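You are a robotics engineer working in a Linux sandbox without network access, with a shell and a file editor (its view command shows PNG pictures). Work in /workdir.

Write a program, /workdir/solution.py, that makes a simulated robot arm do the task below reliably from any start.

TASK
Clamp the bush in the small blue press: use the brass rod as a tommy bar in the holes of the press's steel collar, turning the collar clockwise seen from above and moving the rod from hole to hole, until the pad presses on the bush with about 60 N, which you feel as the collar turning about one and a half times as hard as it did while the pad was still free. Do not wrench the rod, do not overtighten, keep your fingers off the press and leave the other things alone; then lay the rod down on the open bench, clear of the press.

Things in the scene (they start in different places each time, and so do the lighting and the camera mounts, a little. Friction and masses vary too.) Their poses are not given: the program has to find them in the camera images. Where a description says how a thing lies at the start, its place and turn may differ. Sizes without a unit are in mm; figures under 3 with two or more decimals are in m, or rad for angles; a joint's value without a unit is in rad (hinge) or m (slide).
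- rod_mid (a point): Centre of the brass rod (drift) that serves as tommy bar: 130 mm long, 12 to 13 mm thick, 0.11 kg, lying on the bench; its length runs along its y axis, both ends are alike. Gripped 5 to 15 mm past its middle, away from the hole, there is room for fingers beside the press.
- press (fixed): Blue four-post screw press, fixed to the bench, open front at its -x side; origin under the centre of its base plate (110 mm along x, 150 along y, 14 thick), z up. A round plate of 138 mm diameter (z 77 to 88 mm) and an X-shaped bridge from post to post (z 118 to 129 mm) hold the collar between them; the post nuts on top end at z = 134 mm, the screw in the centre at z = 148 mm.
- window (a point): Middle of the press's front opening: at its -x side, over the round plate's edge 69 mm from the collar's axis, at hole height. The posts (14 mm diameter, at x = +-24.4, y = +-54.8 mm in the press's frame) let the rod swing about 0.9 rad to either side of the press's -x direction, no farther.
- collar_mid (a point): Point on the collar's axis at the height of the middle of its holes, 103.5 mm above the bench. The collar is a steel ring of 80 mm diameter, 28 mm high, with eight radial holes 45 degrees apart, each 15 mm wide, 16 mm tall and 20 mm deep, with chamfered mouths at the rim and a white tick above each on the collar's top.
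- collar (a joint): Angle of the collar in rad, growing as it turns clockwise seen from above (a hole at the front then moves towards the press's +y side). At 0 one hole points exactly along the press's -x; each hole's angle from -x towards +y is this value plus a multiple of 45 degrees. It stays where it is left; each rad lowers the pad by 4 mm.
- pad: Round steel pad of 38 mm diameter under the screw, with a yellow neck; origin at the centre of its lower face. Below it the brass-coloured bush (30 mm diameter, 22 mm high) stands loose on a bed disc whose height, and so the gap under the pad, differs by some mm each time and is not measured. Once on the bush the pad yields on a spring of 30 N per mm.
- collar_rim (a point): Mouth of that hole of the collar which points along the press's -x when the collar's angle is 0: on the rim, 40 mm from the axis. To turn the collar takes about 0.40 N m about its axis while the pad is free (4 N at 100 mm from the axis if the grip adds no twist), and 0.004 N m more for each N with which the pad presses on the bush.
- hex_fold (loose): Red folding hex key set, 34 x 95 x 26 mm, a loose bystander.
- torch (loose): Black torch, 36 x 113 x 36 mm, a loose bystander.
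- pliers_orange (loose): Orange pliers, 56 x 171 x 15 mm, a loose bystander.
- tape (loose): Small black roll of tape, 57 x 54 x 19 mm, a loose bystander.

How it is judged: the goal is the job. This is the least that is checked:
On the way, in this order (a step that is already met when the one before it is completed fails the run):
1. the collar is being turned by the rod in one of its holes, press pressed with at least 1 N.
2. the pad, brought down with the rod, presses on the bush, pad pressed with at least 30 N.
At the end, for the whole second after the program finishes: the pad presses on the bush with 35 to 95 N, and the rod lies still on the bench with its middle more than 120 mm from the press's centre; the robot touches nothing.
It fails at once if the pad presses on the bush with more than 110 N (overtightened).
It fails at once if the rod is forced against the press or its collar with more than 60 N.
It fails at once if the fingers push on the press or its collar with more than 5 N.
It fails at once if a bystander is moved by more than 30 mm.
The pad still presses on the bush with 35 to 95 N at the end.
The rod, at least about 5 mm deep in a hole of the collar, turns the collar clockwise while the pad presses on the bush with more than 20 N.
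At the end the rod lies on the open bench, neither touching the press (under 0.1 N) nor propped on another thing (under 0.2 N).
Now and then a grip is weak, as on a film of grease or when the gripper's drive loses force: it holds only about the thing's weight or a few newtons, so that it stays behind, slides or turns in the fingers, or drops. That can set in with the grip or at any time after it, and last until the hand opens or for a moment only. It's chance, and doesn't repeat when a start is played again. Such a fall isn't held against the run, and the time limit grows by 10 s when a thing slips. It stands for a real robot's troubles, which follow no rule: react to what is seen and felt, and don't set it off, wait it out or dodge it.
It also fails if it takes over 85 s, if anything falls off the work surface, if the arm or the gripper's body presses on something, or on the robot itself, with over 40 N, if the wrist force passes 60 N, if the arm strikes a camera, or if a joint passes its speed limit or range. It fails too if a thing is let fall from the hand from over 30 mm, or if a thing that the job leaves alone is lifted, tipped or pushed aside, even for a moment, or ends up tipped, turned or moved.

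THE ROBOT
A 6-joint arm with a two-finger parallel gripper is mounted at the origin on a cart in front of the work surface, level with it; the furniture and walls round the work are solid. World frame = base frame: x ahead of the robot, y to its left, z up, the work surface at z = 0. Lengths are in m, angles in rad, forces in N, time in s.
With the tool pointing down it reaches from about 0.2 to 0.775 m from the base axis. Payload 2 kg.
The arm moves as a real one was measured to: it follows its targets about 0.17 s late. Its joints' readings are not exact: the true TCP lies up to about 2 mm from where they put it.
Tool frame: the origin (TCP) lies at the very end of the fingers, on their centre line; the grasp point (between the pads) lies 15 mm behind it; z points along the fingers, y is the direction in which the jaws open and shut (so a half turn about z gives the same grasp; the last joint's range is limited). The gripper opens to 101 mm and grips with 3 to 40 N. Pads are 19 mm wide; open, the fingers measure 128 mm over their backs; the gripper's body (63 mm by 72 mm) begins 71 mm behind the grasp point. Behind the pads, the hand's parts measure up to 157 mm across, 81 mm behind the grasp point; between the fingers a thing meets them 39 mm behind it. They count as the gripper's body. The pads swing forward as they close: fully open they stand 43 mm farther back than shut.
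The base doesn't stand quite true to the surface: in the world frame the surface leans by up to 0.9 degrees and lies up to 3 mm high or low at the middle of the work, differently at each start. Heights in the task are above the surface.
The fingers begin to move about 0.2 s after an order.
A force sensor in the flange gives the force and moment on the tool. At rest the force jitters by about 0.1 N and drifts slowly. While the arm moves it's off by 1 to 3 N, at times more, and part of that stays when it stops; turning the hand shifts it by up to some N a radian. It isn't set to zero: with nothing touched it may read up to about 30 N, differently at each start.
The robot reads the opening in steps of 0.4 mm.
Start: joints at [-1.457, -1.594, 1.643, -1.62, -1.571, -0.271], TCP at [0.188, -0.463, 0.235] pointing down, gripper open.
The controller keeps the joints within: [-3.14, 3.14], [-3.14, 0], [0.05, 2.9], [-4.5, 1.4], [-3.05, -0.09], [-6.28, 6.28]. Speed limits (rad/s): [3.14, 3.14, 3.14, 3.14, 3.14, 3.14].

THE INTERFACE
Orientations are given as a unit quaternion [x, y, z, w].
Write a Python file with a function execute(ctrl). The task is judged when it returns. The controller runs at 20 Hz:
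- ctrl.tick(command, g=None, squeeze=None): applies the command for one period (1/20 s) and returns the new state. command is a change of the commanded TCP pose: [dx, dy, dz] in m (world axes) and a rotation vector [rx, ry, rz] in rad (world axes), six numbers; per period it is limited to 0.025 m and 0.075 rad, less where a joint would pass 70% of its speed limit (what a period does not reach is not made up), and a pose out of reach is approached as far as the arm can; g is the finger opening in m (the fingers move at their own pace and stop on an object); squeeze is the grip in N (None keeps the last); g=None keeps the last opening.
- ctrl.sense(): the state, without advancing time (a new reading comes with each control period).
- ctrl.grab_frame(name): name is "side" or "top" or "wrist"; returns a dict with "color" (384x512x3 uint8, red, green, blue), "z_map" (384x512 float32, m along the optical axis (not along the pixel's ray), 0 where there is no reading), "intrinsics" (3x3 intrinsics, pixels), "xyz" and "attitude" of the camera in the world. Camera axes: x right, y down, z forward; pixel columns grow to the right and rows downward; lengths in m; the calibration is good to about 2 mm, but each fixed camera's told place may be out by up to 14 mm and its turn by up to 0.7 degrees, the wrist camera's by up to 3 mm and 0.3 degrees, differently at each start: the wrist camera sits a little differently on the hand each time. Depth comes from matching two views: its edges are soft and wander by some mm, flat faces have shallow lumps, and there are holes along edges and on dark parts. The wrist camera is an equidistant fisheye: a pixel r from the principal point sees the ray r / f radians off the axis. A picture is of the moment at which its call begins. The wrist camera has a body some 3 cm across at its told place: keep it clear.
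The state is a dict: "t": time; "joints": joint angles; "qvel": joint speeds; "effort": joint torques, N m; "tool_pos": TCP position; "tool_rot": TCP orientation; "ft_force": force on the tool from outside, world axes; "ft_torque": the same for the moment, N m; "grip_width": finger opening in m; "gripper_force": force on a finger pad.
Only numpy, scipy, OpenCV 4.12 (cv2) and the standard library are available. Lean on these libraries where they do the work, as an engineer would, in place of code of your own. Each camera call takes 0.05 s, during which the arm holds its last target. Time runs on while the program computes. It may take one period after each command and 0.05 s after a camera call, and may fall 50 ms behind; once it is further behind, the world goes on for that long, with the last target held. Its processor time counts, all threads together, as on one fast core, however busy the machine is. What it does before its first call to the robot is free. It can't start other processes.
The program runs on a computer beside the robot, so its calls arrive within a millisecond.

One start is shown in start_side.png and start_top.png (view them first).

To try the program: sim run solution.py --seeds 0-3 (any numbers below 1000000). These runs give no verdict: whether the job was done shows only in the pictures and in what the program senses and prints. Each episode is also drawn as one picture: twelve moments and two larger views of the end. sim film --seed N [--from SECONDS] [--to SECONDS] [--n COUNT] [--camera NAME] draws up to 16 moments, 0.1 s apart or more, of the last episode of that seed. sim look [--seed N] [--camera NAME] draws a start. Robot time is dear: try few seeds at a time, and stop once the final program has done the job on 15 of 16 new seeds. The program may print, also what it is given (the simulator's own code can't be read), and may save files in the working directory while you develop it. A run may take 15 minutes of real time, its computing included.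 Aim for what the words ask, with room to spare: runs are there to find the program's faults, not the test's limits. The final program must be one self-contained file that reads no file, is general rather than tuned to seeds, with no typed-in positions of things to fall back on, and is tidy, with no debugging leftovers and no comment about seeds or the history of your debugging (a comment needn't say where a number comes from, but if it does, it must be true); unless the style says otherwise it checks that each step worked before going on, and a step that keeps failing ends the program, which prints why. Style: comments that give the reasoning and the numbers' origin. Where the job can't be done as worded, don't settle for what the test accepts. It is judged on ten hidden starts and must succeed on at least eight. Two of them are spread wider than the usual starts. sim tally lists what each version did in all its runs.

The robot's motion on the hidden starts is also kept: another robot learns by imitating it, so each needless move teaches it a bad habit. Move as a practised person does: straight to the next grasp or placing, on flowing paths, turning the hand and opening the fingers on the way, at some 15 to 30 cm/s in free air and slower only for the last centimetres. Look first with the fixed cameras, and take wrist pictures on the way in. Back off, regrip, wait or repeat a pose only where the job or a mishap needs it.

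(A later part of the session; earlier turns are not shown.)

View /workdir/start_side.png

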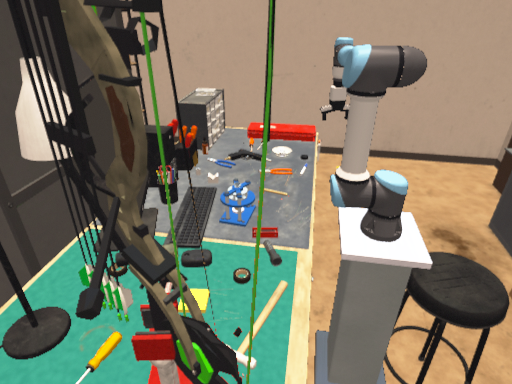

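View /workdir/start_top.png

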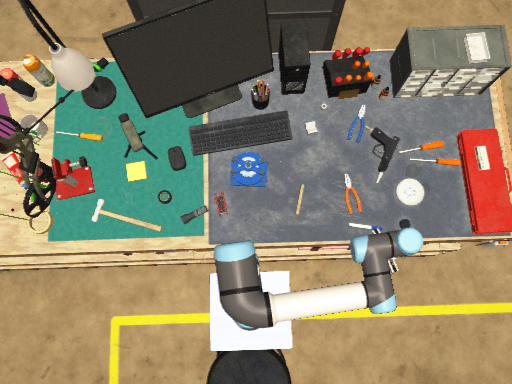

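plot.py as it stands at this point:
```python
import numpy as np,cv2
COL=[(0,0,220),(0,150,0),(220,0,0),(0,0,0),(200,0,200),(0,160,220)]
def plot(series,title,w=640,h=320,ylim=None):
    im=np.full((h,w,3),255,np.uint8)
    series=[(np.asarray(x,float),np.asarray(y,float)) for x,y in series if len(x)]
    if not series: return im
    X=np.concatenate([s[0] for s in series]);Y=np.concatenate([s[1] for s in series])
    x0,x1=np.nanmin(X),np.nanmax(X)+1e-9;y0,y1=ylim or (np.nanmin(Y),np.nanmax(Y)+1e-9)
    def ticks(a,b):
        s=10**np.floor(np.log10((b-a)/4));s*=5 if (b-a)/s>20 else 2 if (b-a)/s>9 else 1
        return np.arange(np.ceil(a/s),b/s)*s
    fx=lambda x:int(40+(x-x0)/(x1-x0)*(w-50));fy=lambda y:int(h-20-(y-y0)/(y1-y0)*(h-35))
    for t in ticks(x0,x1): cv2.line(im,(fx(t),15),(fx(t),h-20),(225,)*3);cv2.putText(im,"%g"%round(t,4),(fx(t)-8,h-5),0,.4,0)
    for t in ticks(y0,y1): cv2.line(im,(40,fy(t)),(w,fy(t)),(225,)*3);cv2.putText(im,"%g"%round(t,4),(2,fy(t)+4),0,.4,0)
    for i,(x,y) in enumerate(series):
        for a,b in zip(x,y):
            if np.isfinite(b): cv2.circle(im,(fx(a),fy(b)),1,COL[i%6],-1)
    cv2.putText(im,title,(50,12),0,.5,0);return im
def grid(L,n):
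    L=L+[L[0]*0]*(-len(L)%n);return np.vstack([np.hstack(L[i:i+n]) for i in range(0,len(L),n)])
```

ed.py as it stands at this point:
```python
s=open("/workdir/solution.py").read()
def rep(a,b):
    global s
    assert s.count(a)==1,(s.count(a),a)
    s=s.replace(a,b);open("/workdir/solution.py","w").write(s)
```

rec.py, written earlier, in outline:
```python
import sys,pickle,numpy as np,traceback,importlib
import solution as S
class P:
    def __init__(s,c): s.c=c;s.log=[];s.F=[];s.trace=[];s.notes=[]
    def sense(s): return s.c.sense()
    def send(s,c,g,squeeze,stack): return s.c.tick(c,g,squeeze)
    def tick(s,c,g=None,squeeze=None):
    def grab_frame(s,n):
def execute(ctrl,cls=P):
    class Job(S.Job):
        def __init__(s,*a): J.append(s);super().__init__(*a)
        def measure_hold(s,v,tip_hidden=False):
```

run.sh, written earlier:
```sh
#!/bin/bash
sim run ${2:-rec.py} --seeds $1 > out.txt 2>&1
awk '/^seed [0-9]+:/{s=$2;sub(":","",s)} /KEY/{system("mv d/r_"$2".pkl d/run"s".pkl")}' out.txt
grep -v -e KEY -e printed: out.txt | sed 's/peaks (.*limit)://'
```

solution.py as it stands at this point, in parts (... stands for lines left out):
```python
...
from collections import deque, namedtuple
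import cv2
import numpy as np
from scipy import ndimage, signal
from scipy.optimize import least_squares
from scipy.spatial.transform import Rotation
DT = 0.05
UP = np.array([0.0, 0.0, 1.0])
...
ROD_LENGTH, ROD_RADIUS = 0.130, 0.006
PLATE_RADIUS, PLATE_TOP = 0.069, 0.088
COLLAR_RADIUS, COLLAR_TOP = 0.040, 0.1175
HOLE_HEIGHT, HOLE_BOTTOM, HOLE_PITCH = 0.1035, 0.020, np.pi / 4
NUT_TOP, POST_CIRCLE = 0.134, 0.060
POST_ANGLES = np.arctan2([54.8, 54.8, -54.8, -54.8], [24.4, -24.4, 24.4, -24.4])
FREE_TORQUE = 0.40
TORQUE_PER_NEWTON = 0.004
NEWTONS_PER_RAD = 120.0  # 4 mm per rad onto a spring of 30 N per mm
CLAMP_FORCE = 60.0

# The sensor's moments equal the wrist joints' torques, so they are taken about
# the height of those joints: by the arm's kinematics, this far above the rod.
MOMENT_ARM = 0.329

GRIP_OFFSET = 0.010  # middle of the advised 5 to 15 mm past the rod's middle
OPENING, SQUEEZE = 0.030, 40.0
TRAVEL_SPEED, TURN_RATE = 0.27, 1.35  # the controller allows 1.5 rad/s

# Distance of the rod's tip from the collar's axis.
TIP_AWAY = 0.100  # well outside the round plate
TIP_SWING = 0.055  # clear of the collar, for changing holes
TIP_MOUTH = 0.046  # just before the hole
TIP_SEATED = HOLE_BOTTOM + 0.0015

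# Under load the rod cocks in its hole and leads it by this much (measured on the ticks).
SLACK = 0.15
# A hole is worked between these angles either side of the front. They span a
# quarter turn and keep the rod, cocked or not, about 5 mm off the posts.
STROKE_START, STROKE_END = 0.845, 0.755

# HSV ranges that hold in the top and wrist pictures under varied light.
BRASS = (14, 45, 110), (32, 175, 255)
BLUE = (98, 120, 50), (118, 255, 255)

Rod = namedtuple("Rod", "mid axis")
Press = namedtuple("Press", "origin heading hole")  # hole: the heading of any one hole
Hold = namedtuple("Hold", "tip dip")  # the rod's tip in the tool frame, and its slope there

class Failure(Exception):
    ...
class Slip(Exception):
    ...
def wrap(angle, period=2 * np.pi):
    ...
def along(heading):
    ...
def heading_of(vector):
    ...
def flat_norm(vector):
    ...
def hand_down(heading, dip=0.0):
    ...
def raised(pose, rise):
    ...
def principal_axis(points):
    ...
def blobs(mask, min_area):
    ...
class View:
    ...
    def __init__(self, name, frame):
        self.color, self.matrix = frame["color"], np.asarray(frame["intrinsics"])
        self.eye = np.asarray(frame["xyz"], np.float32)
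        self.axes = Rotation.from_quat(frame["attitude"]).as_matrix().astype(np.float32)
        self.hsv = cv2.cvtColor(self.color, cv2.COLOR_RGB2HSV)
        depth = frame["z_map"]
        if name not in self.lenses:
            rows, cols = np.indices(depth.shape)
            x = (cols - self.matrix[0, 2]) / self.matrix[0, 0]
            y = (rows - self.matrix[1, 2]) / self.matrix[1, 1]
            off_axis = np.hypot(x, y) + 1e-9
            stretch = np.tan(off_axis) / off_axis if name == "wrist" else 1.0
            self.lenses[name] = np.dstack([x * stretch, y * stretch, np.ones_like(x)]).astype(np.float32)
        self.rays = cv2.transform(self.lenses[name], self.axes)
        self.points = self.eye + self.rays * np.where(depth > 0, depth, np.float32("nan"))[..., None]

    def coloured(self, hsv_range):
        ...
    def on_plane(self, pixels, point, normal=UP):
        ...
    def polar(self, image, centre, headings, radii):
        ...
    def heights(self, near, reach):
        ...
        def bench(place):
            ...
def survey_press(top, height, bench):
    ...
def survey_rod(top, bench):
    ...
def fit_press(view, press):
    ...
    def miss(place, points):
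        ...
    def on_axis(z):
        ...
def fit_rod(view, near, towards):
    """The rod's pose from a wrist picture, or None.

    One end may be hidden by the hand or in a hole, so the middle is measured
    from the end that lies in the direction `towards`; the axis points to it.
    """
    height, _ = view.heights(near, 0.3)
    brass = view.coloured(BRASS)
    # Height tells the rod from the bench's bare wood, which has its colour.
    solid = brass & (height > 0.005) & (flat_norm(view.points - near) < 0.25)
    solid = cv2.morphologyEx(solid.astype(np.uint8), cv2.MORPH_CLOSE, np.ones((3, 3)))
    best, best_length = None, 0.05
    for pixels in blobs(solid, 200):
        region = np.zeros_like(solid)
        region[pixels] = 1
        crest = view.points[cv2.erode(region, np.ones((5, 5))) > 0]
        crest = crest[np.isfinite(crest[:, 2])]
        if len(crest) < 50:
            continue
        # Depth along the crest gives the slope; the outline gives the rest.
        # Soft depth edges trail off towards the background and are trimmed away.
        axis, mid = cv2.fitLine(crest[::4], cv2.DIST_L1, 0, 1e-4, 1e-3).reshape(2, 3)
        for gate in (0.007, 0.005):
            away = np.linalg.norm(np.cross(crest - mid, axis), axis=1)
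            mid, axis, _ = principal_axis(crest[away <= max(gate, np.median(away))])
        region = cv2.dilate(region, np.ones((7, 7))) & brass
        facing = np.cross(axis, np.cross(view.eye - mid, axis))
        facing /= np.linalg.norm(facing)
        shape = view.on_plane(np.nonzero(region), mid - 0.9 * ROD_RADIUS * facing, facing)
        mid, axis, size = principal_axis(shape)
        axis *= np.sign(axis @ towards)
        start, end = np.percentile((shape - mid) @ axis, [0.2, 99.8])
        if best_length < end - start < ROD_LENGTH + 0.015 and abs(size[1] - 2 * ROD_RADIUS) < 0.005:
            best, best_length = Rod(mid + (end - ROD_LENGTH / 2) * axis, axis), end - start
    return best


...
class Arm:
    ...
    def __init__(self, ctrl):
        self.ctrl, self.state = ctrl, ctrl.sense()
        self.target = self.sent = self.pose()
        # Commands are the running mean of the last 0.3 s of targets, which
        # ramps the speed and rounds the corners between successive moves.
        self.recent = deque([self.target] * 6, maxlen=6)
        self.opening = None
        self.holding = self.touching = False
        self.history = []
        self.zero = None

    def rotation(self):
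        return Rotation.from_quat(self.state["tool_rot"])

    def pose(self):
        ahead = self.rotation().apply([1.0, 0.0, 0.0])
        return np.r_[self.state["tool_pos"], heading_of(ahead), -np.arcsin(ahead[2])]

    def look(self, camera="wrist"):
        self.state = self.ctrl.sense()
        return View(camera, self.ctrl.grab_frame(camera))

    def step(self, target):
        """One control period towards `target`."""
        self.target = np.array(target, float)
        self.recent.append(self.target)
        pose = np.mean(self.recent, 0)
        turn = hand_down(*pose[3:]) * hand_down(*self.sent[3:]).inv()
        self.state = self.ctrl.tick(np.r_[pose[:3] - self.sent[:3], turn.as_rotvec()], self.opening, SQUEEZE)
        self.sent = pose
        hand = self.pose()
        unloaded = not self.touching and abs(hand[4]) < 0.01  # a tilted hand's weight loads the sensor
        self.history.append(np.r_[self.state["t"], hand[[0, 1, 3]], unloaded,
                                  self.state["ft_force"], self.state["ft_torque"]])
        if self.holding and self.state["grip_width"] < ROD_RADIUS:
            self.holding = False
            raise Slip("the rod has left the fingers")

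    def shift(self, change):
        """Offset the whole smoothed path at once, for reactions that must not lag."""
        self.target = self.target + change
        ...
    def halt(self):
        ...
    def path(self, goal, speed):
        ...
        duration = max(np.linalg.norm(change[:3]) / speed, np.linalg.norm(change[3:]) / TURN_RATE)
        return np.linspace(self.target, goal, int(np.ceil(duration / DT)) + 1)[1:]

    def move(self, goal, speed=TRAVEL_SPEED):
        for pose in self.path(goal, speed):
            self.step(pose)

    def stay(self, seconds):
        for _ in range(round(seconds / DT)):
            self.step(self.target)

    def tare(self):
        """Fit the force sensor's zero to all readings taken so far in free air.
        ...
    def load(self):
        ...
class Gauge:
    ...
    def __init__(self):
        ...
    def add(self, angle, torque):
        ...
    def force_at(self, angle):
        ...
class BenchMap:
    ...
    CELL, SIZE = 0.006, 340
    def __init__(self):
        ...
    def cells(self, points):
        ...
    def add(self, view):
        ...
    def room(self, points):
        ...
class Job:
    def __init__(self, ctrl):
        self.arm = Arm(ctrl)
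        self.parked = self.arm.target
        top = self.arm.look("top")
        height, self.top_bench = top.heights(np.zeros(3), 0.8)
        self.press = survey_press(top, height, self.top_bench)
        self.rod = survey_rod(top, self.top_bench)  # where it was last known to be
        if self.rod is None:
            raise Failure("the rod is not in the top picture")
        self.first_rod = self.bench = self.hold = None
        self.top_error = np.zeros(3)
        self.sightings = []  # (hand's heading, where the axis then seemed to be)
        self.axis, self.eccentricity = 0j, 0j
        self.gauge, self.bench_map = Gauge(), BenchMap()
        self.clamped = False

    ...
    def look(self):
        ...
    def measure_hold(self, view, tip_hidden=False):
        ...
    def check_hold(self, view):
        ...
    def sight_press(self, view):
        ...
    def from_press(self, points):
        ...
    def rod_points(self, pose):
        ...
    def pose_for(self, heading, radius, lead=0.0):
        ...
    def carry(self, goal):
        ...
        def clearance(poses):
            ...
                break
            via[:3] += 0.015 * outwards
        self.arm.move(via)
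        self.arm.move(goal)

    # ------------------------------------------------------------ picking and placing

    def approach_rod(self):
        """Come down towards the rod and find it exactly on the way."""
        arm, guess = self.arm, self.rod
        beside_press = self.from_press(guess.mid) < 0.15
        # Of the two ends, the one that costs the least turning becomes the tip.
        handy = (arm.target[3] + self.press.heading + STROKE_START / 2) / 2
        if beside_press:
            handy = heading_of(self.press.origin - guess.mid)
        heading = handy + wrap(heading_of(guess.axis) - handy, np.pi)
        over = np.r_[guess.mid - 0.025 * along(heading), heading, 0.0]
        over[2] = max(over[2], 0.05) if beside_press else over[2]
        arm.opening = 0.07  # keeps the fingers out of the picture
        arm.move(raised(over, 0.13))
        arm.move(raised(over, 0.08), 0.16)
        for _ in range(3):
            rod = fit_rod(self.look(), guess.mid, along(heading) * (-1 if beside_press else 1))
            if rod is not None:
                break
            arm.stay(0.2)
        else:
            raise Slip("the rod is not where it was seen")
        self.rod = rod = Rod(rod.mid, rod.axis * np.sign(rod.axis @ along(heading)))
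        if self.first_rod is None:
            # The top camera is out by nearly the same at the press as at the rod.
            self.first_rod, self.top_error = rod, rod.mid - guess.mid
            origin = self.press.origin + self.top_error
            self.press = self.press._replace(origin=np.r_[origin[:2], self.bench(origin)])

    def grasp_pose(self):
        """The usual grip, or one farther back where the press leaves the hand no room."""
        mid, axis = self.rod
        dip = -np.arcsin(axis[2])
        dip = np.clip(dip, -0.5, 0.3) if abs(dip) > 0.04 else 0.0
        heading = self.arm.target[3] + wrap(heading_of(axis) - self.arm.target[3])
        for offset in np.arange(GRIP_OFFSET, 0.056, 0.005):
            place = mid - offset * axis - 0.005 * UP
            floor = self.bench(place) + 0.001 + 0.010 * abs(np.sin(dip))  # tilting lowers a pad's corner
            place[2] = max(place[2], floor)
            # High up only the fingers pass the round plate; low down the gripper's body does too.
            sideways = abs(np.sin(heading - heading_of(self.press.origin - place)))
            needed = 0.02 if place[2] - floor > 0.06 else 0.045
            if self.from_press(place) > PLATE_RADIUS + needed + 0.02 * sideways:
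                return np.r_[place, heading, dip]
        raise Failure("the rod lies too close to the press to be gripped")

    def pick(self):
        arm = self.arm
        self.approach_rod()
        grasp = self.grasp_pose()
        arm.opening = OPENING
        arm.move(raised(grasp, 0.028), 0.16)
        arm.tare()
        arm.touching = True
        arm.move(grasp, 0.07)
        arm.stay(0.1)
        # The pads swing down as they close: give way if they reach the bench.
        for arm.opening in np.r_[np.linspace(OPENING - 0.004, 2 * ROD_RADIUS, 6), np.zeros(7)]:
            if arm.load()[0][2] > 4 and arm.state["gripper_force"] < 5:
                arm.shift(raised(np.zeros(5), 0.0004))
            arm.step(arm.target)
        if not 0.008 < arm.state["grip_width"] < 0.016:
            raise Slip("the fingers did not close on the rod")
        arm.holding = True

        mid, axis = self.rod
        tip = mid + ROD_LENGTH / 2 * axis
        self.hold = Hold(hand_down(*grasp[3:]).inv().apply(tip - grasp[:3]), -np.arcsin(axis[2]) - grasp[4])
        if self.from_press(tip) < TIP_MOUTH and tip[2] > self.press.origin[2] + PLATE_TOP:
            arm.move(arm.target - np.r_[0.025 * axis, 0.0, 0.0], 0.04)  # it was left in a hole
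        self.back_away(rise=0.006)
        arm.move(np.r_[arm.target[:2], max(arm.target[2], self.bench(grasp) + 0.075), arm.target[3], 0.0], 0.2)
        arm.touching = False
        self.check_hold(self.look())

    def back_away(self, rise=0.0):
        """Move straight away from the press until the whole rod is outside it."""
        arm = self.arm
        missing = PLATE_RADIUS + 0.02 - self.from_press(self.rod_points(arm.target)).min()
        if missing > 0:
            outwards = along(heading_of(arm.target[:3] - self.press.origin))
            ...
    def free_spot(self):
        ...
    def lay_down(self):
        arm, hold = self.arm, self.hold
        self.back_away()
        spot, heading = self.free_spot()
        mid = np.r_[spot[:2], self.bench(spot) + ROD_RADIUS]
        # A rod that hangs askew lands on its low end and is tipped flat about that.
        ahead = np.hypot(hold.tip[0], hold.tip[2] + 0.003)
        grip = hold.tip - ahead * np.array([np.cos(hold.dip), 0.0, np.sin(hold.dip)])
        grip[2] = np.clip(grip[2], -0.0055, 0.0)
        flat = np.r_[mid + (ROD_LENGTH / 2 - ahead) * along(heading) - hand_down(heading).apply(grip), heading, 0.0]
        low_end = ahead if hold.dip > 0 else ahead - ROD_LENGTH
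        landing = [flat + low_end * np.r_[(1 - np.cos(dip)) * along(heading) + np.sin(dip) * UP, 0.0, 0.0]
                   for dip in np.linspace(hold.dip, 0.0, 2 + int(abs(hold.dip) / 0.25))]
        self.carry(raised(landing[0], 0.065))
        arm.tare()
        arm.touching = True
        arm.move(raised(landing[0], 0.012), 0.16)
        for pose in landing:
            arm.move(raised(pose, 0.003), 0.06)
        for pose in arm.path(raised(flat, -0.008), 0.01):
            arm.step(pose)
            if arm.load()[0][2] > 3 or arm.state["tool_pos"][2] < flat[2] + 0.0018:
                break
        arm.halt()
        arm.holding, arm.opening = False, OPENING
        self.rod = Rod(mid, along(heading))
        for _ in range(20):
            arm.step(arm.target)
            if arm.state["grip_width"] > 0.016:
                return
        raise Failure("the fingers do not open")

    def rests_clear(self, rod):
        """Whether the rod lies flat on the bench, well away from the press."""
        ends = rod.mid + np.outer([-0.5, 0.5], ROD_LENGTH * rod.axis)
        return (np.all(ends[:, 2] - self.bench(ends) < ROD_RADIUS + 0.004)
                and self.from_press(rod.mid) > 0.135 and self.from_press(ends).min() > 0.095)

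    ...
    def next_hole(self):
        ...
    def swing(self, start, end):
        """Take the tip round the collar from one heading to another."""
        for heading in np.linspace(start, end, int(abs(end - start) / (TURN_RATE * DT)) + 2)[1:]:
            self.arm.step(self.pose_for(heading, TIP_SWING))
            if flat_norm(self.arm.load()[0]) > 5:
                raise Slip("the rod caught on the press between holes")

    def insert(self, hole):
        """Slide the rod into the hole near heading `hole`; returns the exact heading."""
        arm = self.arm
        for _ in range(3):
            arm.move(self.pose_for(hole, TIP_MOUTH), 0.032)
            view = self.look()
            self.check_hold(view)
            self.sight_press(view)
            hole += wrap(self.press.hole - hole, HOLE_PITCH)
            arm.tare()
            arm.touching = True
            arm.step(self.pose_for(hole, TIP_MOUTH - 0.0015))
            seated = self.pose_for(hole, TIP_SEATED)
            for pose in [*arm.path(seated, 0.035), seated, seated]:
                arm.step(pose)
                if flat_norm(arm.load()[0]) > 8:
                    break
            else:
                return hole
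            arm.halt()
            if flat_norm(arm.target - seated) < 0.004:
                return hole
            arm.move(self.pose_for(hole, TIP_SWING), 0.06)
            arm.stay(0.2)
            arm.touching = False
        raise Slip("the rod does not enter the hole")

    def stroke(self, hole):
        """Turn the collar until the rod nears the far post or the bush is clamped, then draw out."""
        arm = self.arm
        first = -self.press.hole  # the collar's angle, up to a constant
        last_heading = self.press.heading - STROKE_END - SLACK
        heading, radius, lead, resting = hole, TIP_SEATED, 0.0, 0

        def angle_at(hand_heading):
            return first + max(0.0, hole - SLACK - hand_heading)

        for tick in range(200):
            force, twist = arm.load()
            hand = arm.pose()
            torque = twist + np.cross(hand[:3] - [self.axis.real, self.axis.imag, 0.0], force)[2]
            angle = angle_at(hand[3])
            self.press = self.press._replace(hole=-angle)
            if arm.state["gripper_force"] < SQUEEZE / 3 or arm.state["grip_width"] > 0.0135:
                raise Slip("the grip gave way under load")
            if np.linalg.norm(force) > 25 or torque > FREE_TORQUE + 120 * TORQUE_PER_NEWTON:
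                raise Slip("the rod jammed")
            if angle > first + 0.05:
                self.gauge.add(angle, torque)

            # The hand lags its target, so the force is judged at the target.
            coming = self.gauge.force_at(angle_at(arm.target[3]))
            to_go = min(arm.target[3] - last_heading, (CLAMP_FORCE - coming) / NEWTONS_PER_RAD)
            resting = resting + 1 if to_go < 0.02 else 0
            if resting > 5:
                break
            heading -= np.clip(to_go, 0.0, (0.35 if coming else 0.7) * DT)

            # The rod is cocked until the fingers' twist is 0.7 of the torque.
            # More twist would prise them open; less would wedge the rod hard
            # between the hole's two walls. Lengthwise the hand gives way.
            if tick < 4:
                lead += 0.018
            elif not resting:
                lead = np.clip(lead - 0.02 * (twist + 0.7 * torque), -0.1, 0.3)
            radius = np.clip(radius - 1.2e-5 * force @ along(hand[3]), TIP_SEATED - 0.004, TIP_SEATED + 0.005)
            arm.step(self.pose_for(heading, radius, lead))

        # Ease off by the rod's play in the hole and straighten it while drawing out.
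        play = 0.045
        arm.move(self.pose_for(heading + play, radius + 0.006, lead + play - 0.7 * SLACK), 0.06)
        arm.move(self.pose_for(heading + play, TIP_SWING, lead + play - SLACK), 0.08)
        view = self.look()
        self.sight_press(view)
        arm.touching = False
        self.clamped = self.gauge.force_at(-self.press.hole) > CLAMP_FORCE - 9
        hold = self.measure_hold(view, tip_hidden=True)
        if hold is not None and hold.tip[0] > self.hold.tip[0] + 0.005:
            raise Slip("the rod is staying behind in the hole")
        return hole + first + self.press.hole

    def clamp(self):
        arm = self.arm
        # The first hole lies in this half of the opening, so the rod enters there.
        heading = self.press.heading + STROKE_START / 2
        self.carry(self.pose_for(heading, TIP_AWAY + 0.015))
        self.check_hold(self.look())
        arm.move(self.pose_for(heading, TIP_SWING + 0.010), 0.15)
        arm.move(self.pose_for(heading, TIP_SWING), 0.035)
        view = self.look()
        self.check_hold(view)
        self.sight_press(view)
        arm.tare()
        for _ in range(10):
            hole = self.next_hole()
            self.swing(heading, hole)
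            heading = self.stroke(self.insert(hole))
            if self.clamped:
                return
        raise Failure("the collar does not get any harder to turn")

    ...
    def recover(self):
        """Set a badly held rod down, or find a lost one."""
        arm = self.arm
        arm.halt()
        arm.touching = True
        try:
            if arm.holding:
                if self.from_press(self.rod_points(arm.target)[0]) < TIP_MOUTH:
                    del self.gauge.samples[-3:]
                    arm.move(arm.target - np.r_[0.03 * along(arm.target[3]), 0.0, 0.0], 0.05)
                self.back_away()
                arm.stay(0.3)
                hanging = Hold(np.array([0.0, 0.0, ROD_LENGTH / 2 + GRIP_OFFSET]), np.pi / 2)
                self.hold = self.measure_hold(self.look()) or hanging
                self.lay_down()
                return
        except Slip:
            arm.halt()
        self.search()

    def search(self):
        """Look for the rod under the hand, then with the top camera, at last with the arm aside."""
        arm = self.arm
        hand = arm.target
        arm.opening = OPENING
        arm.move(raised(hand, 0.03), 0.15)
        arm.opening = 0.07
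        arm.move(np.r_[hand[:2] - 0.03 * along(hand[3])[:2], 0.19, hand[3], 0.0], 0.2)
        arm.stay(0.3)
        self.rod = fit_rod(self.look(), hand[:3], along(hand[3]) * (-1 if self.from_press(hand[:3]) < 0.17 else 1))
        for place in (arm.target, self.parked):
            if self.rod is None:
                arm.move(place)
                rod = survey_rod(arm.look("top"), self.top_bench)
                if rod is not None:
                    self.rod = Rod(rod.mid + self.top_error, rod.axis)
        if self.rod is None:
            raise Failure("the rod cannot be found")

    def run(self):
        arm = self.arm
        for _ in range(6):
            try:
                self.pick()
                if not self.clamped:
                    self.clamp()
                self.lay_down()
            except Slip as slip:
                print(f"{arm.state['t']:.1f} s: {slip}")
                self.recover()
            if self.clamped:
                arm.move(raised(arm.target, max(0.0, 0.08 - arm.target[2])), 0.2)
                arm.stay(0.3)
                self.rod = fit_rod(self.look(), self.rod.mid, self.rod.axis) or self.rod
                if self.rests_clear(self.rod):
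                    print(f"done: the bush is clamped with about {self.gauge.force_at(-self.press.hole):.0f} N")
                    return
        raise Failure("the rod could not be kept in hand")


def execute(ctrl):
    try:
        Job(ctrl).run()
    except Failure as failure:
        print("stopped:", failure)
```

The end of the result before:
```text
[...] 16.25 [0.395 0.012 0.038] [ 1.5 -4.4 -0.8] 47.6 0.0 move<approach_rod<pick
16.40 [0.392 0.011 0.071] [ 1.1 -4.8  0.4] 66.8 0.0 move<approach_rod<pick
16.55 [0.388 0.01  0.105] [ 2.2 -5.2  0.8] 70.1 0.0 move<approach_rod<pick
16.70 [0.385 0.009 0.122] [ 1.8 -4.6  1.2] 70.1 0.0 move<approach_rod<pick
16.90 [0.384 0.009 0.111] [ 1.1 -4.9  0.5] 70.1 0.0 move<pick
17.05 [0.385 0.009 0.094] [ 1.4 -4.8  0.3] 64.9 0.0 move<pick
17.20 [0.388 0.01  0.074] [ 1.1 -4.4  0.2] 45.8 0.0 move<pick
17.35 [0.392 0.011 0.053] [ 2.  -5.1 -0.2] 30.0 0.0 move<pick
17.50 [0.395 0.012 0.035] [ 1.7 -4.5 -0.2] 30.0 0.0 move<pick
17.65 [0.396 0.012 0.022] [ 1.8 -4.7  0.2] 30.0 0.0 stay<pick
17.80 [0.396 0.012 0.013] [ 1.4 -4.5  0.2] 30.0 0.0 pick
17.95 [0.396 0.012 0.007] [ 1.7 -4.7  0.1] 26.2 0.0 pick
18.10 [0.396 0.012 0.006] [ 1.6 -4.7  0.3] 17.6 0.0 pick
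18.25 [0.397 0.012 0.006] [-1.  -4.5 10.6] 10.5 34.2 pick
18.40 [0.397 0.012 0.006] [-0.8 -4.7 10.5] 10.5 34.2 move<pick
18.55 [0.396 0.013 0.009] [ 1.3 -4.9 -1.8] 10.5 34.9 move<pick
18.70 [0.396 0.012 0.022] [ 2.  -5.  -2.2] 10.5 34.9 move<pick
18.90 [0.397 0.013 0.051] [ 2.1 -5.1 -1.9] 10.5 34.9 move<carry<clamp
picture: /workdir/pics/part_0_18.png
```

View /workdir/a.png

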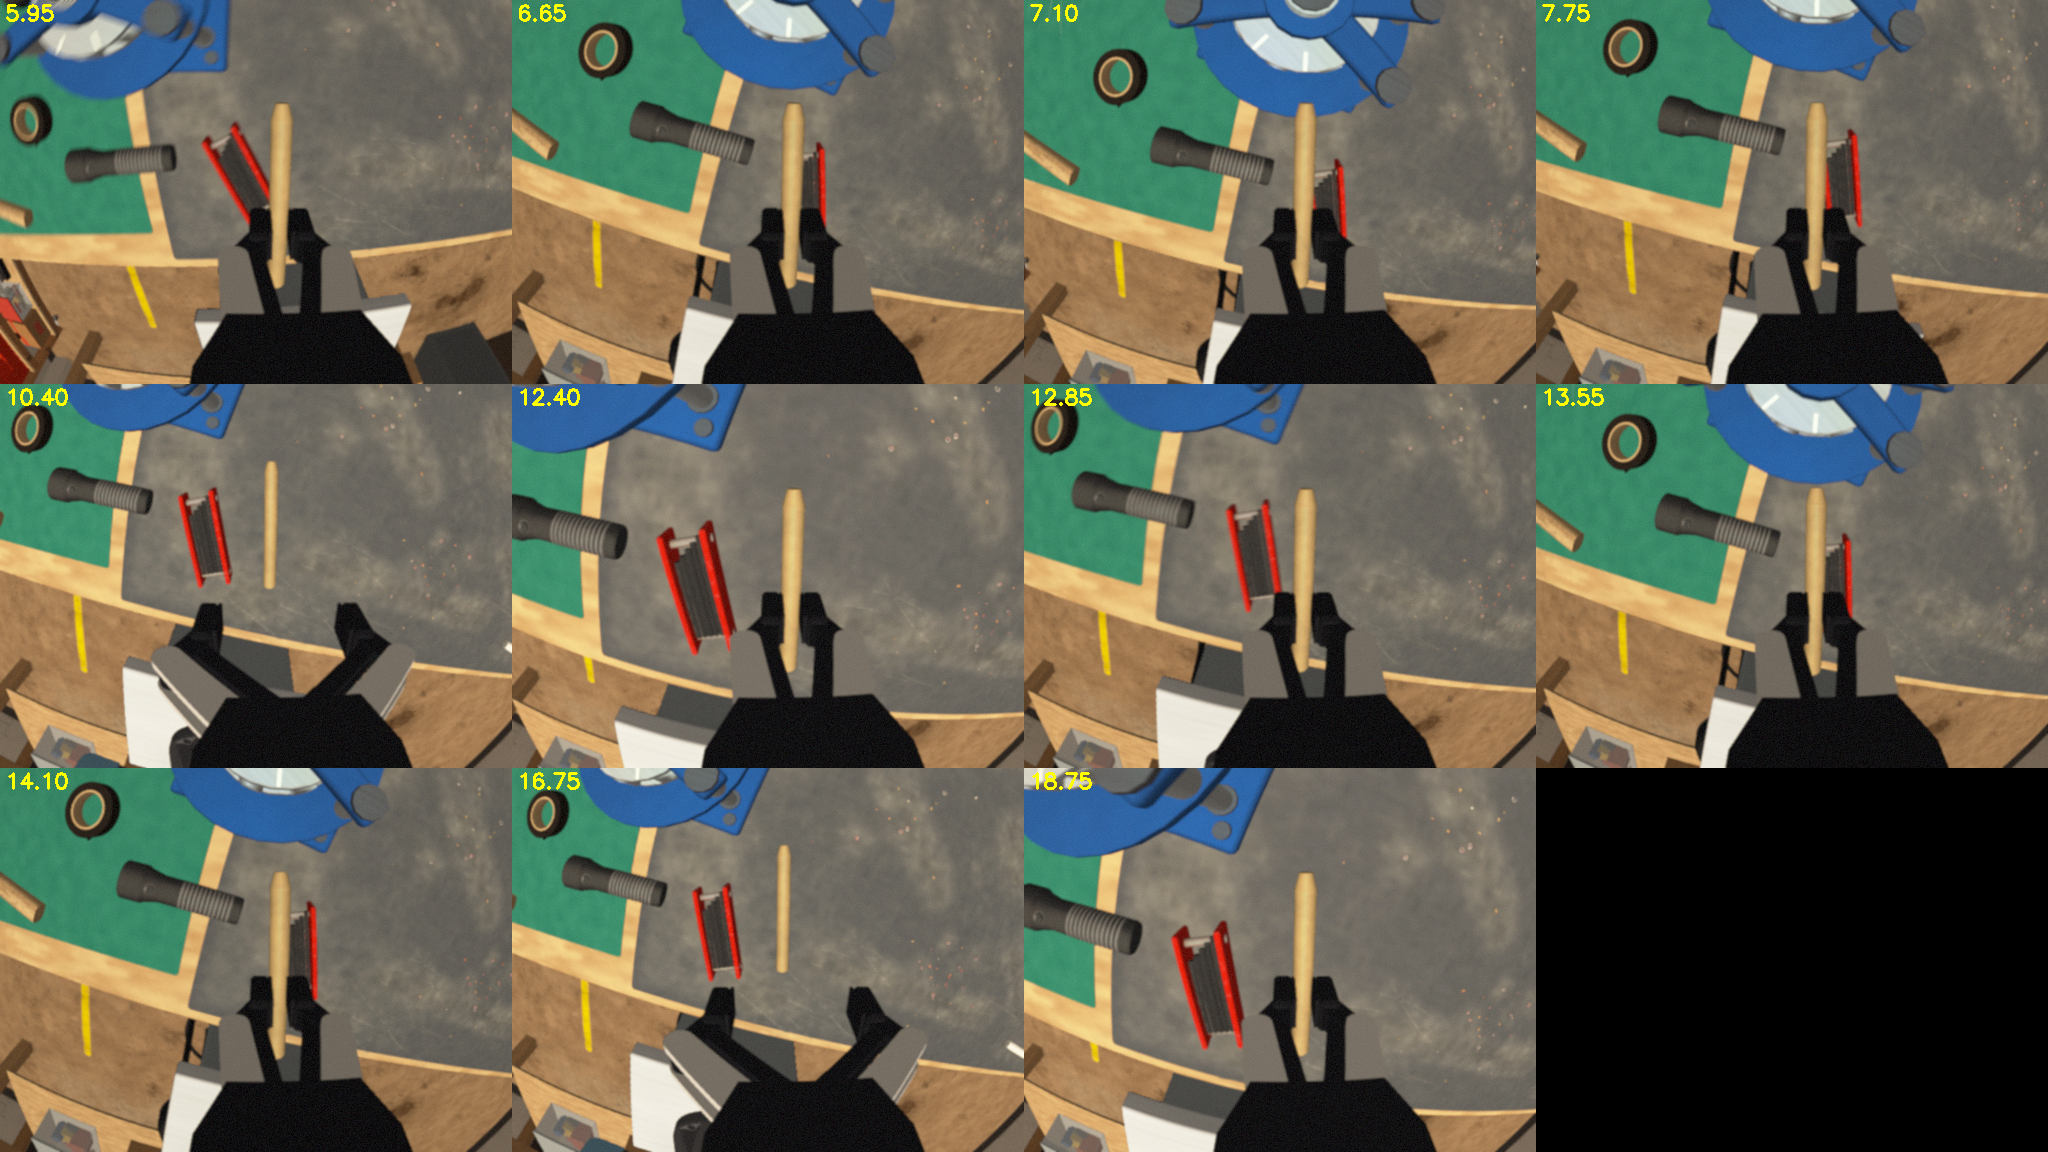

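```bash
cd /workdir; cat > v17.py <<'E'
import pickle,sys
from solution import *
from plot import *
np.set_printoptions(precision=3,suppress=True,linewidth=170,legacy="1.25")
log,F,*_=pickle.load(open("d/slip18.pkl","rb"));I=[]
for f in F[4:7]:
    v=View("wrist",f);im=v.color[...,::-1].copy();im[v.coloured(BRASS)]=(255,0,255);I.append(im)
cv2.imwrite("a.png",grid(I,3))
for s in [0,1,2,3,5]+list(range(10,22)):
    log,F,*_=pickle.load(open(f"d/run{s}.pkl","rb"));f=F[4];v=View("wrist",f);st=f["s"];Q=(v.points-st["tool_pos"])@Rotation.from_quat(st["tool_rot"]).as_matrix()
    m=cv2.erode(((Q[...,0]>.015)&(Q[...,0]<.07)&(abs(Q[...,1])<.01)&(abs(Q[...,2]+.005)<.008)&v.coloured(BRASS)).astype(np.uint8),np.ones((3,3)))>0
    b=v.hsv[120:200,340:400].reshape(-1,3)
    print(s,"rod",np.percentile(v.hsv[m],[1,50,99],axis=0).T.astype(int).tolist(),"mat",np.percentile(b,[1,50,99],axis=0).T.astype(int).tolist())
E
python3 v17.py
```

View /workdir/a.png

```text
0 rod [[18, 19, 20], [108, 113, 120], [159, 202, 223]] mat [[0, 15, 174], [5, 16, 34], [92, 100, 128]]
1 rod [[17, 20, 23], [101, 118, 132], [166, 220, 229]] mat [[22, 33, 45], [16, 26, 38], [105, 115, 134]]
2 rod [[17, 20, 22], [87, 109, 124], [144, 209, 218]] mat [[10, 42, 105], [2, 11, 24], [97, 108, 128]]
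3 rod [[18, 20, 23], [89, 114, 123], [184, 225, 239]] mat [[7, 17, 26], [14, 29, 65], [109, 123, 159]]
5 rod [[20, 24, 25], [63, 70, 123], [223, 238, 244]] mat [[104, 111, 118], [16, 31, 141], [129, 142, 179]]
10 rod [[17, 19, 22], [94, 125, 136], [169, 212, 222]] mat [[15, 25, 37], [16, 27, 43], [94, 101, 129]]
11 rod [[17, 19, 21], [90, 114, 125], [146, 216, 224]] mat [[6, 19, 30], [10, 23, 36], [103, 117, 135]]
12 rod [[18, 20, 21], [88, 95, 120], [171, 203, 213]] mat [[1, 115, 160], [2, 14, 192], [96, 108, 122]]
13 rod [[18, 20, 21], [85, 98, 117], [176, 215, 223]] mat [[101, 114, 135], [4, 19, 29], [108, 116, 134]]
14 rod [[17, 18, 21], [88, 115, 125], [163, 204, 216]] mat [[10, 23, 39], [10, 25, 57], [98, 112, 143]]
15 rod [[18, 19, 20], [83, 90, 119], [177, 203, 213]] mat [[100, 117, 143], [4, 16, 26], [103, 111, 123]]
16 rod [[18, 20, 22], [82, 92, 120], [182, 215, 223]] mat [[98, 112, 133], [4, 20, 29], [107, 115, 133]]
17 rod [[18, 23, 24], [86, 113, 140], [186, 210, 220]] mat [[13, 60, 85], [7, 15, 62], [95, 107, 150]]
18 rod [[17, 19, 22], [106, 125, 134], [165, 209, 221]] mat [[13, 21, 30], [20, 31, 41], [98, 107, 118]]
19 rod [[18, 22, 24], [80, 102, 125], [189, 227, 234]] mat [[20, 90, 115], [2, 11, 22], [110, 122, 154]]
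20 rod [[17, 19, 21], [106, 115, 121], [121, 205, 233]] mat [[4, 15, 27], [13, 24, 41], [97, 106, 130]]
21 rod [[19, 22, 24], [79, 86, 119], [187, 227, 236]] mat [[90, 111, 130], [4, 21, 31], [115, 123, 148]]
```

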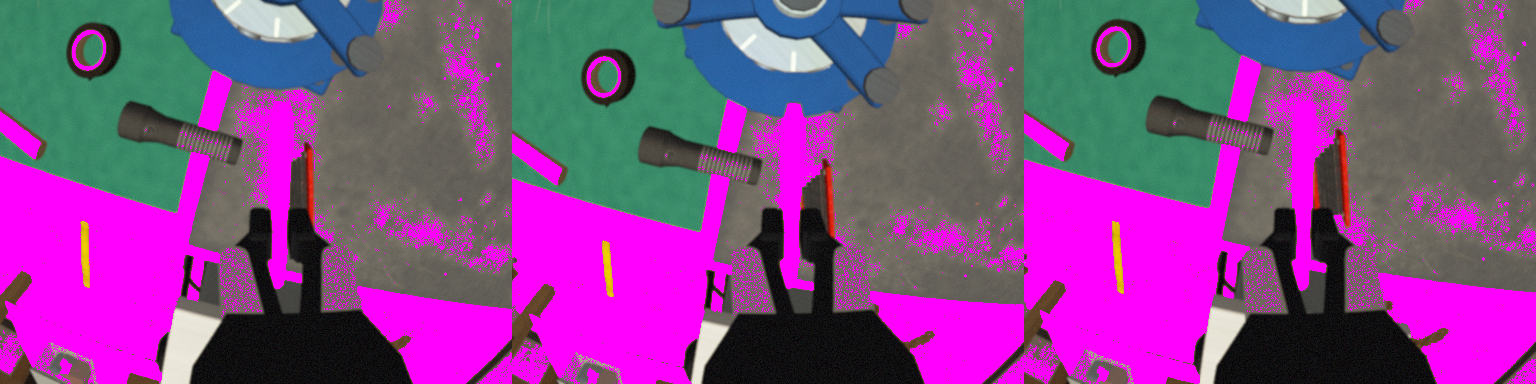

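```bash
cd /workdir; python3 - <<'E'
import ed
from ed import rep
def between(a,b): s=ed.s;i=s.index(a);return s[i:s.index(b,i)]
rep('''        self.hsv = cv2.cvtColor(self.color, cv2.COLOR_RGB2HSV)
''','''        # In warm light grey looks like brass, so the greyish pixels set the white balance.
        sample = self.color[::8, ::8].reshape(-1, 3)
        grey = sample[np.ptp(sample, axis=1) <= 0.3 * sample.max(1)].mean(0)
        self.hsv = cv2.cvtColor(cv2.transform(self.color, np.diag(grey.mean() / grey)), cv2.COLOR_RGB2HSV)
''')
rep("BRASS = (14, 45, 110), (32, 175, 255)","BRASS = (14, 55, 110), (32, 175, 255)")
rep("# HSV ranges that hold in the top and wrist pictures under varied light.","# HSV ranges, after white balance, that hold in the top and wrist pictures.")
rep("ROD_LENGTH + 0.015 and abs(size[1] - 2 * ROD_RADIUS) < 0.005","ROD_LENGTH + 0.025 and abs(size[1] - 2 * ROD_RADIUS) < 0.007")
rep("0.845, 0.755","0.86, 0.765");rep("about 5 mm off the posts","4 to 5 mm off the posts")
# grip watch
rep("        self.holding = self.touching = False\n","        self.holding = self.touching = False\n        self.firm = None  # opening and pad force of the settled grip\n")
rep('''            self.holding = False
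            raise Slip("the rod has left the fingers")
''','''            self.holding = False
            raise Slip("the rod has left the fingers")
        # Working the collar changes the grip by one 0.4 mm step and 2 N at most.
        if self.holding and self.firm is not None and np.any(np.abs(self.grip() - self.firm) > [0.001, 4.0]):
            raise Slip("the rod has moved in the fingers")
''')
rep('''    def look(self, camera''','''    def grip(self):
        return np.array([self.state["grip_width"], self.state["gripper_force"]])

    def look(self, camera''')
rep('''            if arm.state["gripper_force"] < SQUEEZE / 3 or arm.state["grip_width"] > 0.0135:
                raise Slip("the grip gave way under load")
''','')
rep('''    def stay(self''','''    def thread(self, poses):
        """Follow `poses` through a tight place in which nothing should be touched."""
        for pose in poses:
            self.step(pose)
            if flat_norm(self.load()[0]) > 4:
                raise Slip("the rod caught on the press")

    def stay(self''')
rep(between('''        for heading in np.linspace(start, end''','''
    def insert'''),'''        headings = np.linspace(start, end, int(abs(end - start) / (TURN_RATE * DT)) + 2)[1:]
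        self.arm.thread(self.pose_for(heading, TIP_SWING) for heading in headings)
''')
rep('''        arm.move(self.pose_for(heading, TIP_SWING + 0.010), 0.15)
        arm.move(self.pose_for(heading, TIP_SWING), 0.035)
''','''        arm.tare()
        arm.thread(arm.path(self.pose_for(heading, TIP_SWING + 0.010), 0.15))
        arm.thread(arm.path(self.pose_for(heading, TIP_SWING), 0.035))
''')
rep("        self.sight_press(view)\n        arm.tare()\n        for _ in range(10)","        self.sight_press(view)\n        for _ in range(10)")
rep(between("    def approach_rod","        arm.stay(0.1)\n"),'''    def approach_rod(self):
        """Come down towards the rod and find it exactly on the way.

        Returns the points around it that the fingers have to miss.
        """
        arm, guess = self.arm, self.rod
        beside_press = self.from_press(guess.mid) < 0.15
        astride = np.linalg.norm(arm.target[:3] - guess.mid) < 0.06  # it has just been set down
        if astride:
            heading = arm.target[3]
        else:
            # Of the two ends, the one that costs the least turning becomes the tip.
            handy = (arm.target[3] + self.press.heading + STROKE_START / 2) / 2
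            if beside_press:
                handy = heading_of(self.press.origin - guess.mid)
            heading = handy + wrap(heading_of(guess.axis) - handy, np.pi)
            over = np.r_[guess.mid - 0.025 * along(heading), heading, 0.0]
            if beside_press:
                over[2] = max(over[2], 0.05)
            arm.opening = WIDE_OPENING
            arm.move(raised(over, 0.13))
            arm.touching = False
            arm.move(raised(over, 0.08), 0.16)
        for _ in range(3):
            view = self.look()
            rod = fit_rod(view, guess.mid, along(heading) * (-1 if beside_press else 1))
            if rod is not None:
                break
            arm.stay(0.2)
        else:
            raise Slip("the rod is not where it was seen")
        self.rod = rod = Rod(rod.mid, rod.axis * np.sign(rod.axis @ along(heading)))
        if self.first_rod is None:
            # The top camera is out by nearly the same at the press as at the rod.
            self.first_rod, self.top_error = rod, np.clip(rod.mid - self.top_rod.mid, -0.04, 0.04)
            origin = self.press.origin + self.top_error
            self.press = self.press._replace(origin=np.r_[origin[:2], self.bench(origin)])
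        below_hand = view.points[..., 2] < arm.pose()[2] - 0.005
        return view.points[below_hand & (flat_norm(view.points - rod.mid) < 0.08)]

    def grasp_pose(self, surroundings):
        """The usual grip, or the nearest along the rod at which the hand has room."""
        mid, axis = self.rod
        dip = -np.arcsin(axis[2])
        dip = np.clip(dip, -0.5, 0.3) if abs(dip) > 0.04 else 0.0
        heading = self.arm.target[3] + wrap(heading_of(axis) - self.arm.target[3])
        choices = []
        for offset in np.arange(-0.03, 0.056, 0.005):
            place = mid - offset * axis - 0.005 * UP
            floor = self.bench(place) + 0.001 + 0.010 * abs(np.sin(dip))  # tilting lowers a pad's corner
            place[2] = max(place[2], floor)
            # High up only the fingers pass the round plate; low down the gripper's body does too.
            sideways = abs(np.sin(heading - heading_of(self.press.origin - place)))
            needed = 0.02 if place[2] - floor > 0.06 else 0.045
            if self.from_press(place) > PLATE_RADIUS + needed + 0.02 * sideways:
                x, y, below = hand_down(heading).inv().as_matrix() @ (surroundings - place).T
                in_the_way = np.sum((np.abs(x) < 0.013) & (np.abs(np.abs(y) - 0.022) < 0.010) & (below < -0.006))
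                choices.append((in_the_way // 20, abs(offset - GRIP_OFFSET), *place))
        if not choices:
            raise Failure("the rod lies too close to the press to be gripped")
        return np.r_[min(choices)[2:], heading, dip]

    def pick(self):
        arm = self.arm
        grasp = self.grasp_pose(self.approach_rod())
        arm.opening = OPENING
        # Fingers that already stand either side of the rod need not go over it.
        way = grasp - arm.target
        if way[2] < -0.028 or abs(way[3]) > 0.15 or abs(np.cross(along(grasp[3]), way[:3])[2]) > 0.006:
            arm.move(raised(arm.target, max(0.0, way[2] + 0.028)), 0.16)
            arm.move(raised(grasp, 0.028), 0.16)
        arm.tare()
        arm.touching = True
        arm.move(grasp, 0.07)
''')
rep("OPENING, SQUEEZE = 0.030, 40.0","SQUEEZE = 40.0\nOPENING = 0.030  # 9 mm to spare either side of the rod\nWIDE_OPENING = 0.070  # keeps the fingers from hiding the rod")
rep("        arm.opening = 0.07\n","        arm.opening = WIDE_OPENING\n")
rep("        arm.holding = True\n","        arm.holding, arm.firm = True, None\n")
rep('''        arm.touching = False
        self.check_hold(self.look())
''','''        arm.touching = False
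        self.check_hold(self.look())
        arm.firm = arm.grip()
        if arm.firm[1] < SQUEEZE / 2:
            raise Slip("the grip is weak")
''')
rep("self.rod = survey_rod(top, self.top_bench)  # where it was last known to be","self.top_rod = survey_rod(top, self.top_bench)\n        self.rod = self.top_rod  # where it was last known to lie")
rep('''        arm.halt()
        arm.touching = True
        try:''','''        arm.halt()
        arm.touching, arm.firm = True, None
        try:''')
rep('''                hanging = Hold(np.array([0.0, 0.0, ROD_LENGTH / 2 + GRIP_OFFSET]), np.pi / 2)
''','');rep("or hanging","or self.hold")
rep(between("    def run(self)","\n\ndef execute"),'''    def run(self):
        for _ in range(6):
            try:
                self.pick()
                if not self.clamped:
                    self.clamp()
                self.lay_down()
            except Slip as slip:
                print(f"{self.arm.state['t']:.1f} s: {slip}")
                self.recover()
            if self.clamped and self.leave_rod():
                print(f"done: the bush is clamped with about {self.gauge.force_at(-self.press.hole):.0f} N")
                return
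        raise Failure("the rod could not be kept in hand")
''')
rep(between("    def rests_clear","\n    # ---"),'''    def leave_rod(self):
        """Lift the empty hand and see whether the rod lies flat, well away from the press."""
        arm = self.arm
        arm.move(raised(arm.target, max(0.0, 0.08 - arm.target[2])), 0.2)
        arm.stay(0.3)
        self.rod = fit_rod(self.look(), self.rod.mid, self.rod.axis)
        if self.rod is None:
            self.search()
        ends = self.rod.mid + np.outer([-0.5, 0.5], ROD_LENGTH * self.rod.axis)
        return (np.all(ends[:, 2] - self.bench(ends) < ROD_RADIUS + 0.004)
                and self.from_press(self.rod.mid) > 0.135 and self.from_press(ends).min() > 0.095)
''')
E
cat > inj.py <<'E'
import sys;sys.path.insert(0,"/workdir")
import rec,json
class Q(rec.P):
    n=0;left=0;fired=False
    def send(s,c,g,sq,st):
        cfg=json.load(open("/workdir/inj.json"))
        if cfg["phase"] in st and not s.fired:
            s.n+=1
            if s.n>=cfg["n"]: s.fired=True;s.left=cfg["ticks"];print("inject",cfg,s.c.sense()["t"])
        if s.left>0 and g==0:
            s.left-=1
            if cfg["mode"]=="open": g=0.0135
            else: sq=3
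        else: s.left=0
        return s.c.tick(c,g,sq)
def execute(ctrl): rec.execute(ctrl,Q)
E
cat > inj.sh <<'E'
echo "{\"phase\":\"$2\",\"n\":$3,\"ticks\":$4,\"mode\":\"$5\"}" > inj.json; ./run.sh $1 inj.py | grep -v " run$"
E
bash inj.sh 30 carry 15 8 open; bash inj.sh 31 stroke 25 8 open;  bash inj.sh 32 swing 18 8 open; bash inj.sh 33 stroke 20 999 weak
```

```text
seed 30: stopped at 7.72 s: the force at the wrist passed 60 N (7.72 s)
   {'wrist_N': 63.88, 'joint_speed': 0.2}
    inject {'phase': 'carry', 'n': 15, 'ticks': 8, 'mode': 'open'} 4.35
    4.6 s: the rod has moved in the fingers
seed 30 drawn, picture: /workdir/pics/film_35_30.png
seed 31: ran (28.4 s)
   {'wrist_N': 10.84, 'joint_speed': 0.54}
    inject {'phase': 'stroke', 'n': 25, 'ticks': 8, 'mode': 'open'} 8.85
    9.1 s: the rod has moved in the fingers
    done: the bush is clamped with about 58 N
seed 31 drawn, picture: /workdir/pics/film_36_31.png
seed 32: ran (46.87 s, 0.07 s of it while the program computed)
   {'wrist_N': 16.32, 'joint_speed': 0.56}
    inject {'phase': 'swing', 'n': 18, 'ticks': 8, 'mode': 'open'} 11.4
    11.7 s: the rod has moved in the fingers
    stopped: the collar does not get any harder to turn
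seed 32 drawn, picture: /workdir/pics/film_37_32.png
seed 33: ran (27.8 s)
   {'wrist_N': 12.02, 'joint_speed': 0.55}
    inject {'phase': 'stroke', 'n': 20, 'ticks': 999, 'mode': 'weak'} 8.1
    8.2 s: the rod has moved in the fingers
    done: the bush is clamped with about 63 N
seed 33 drawn, picture: /workdir/pics/film_38_33.png
```

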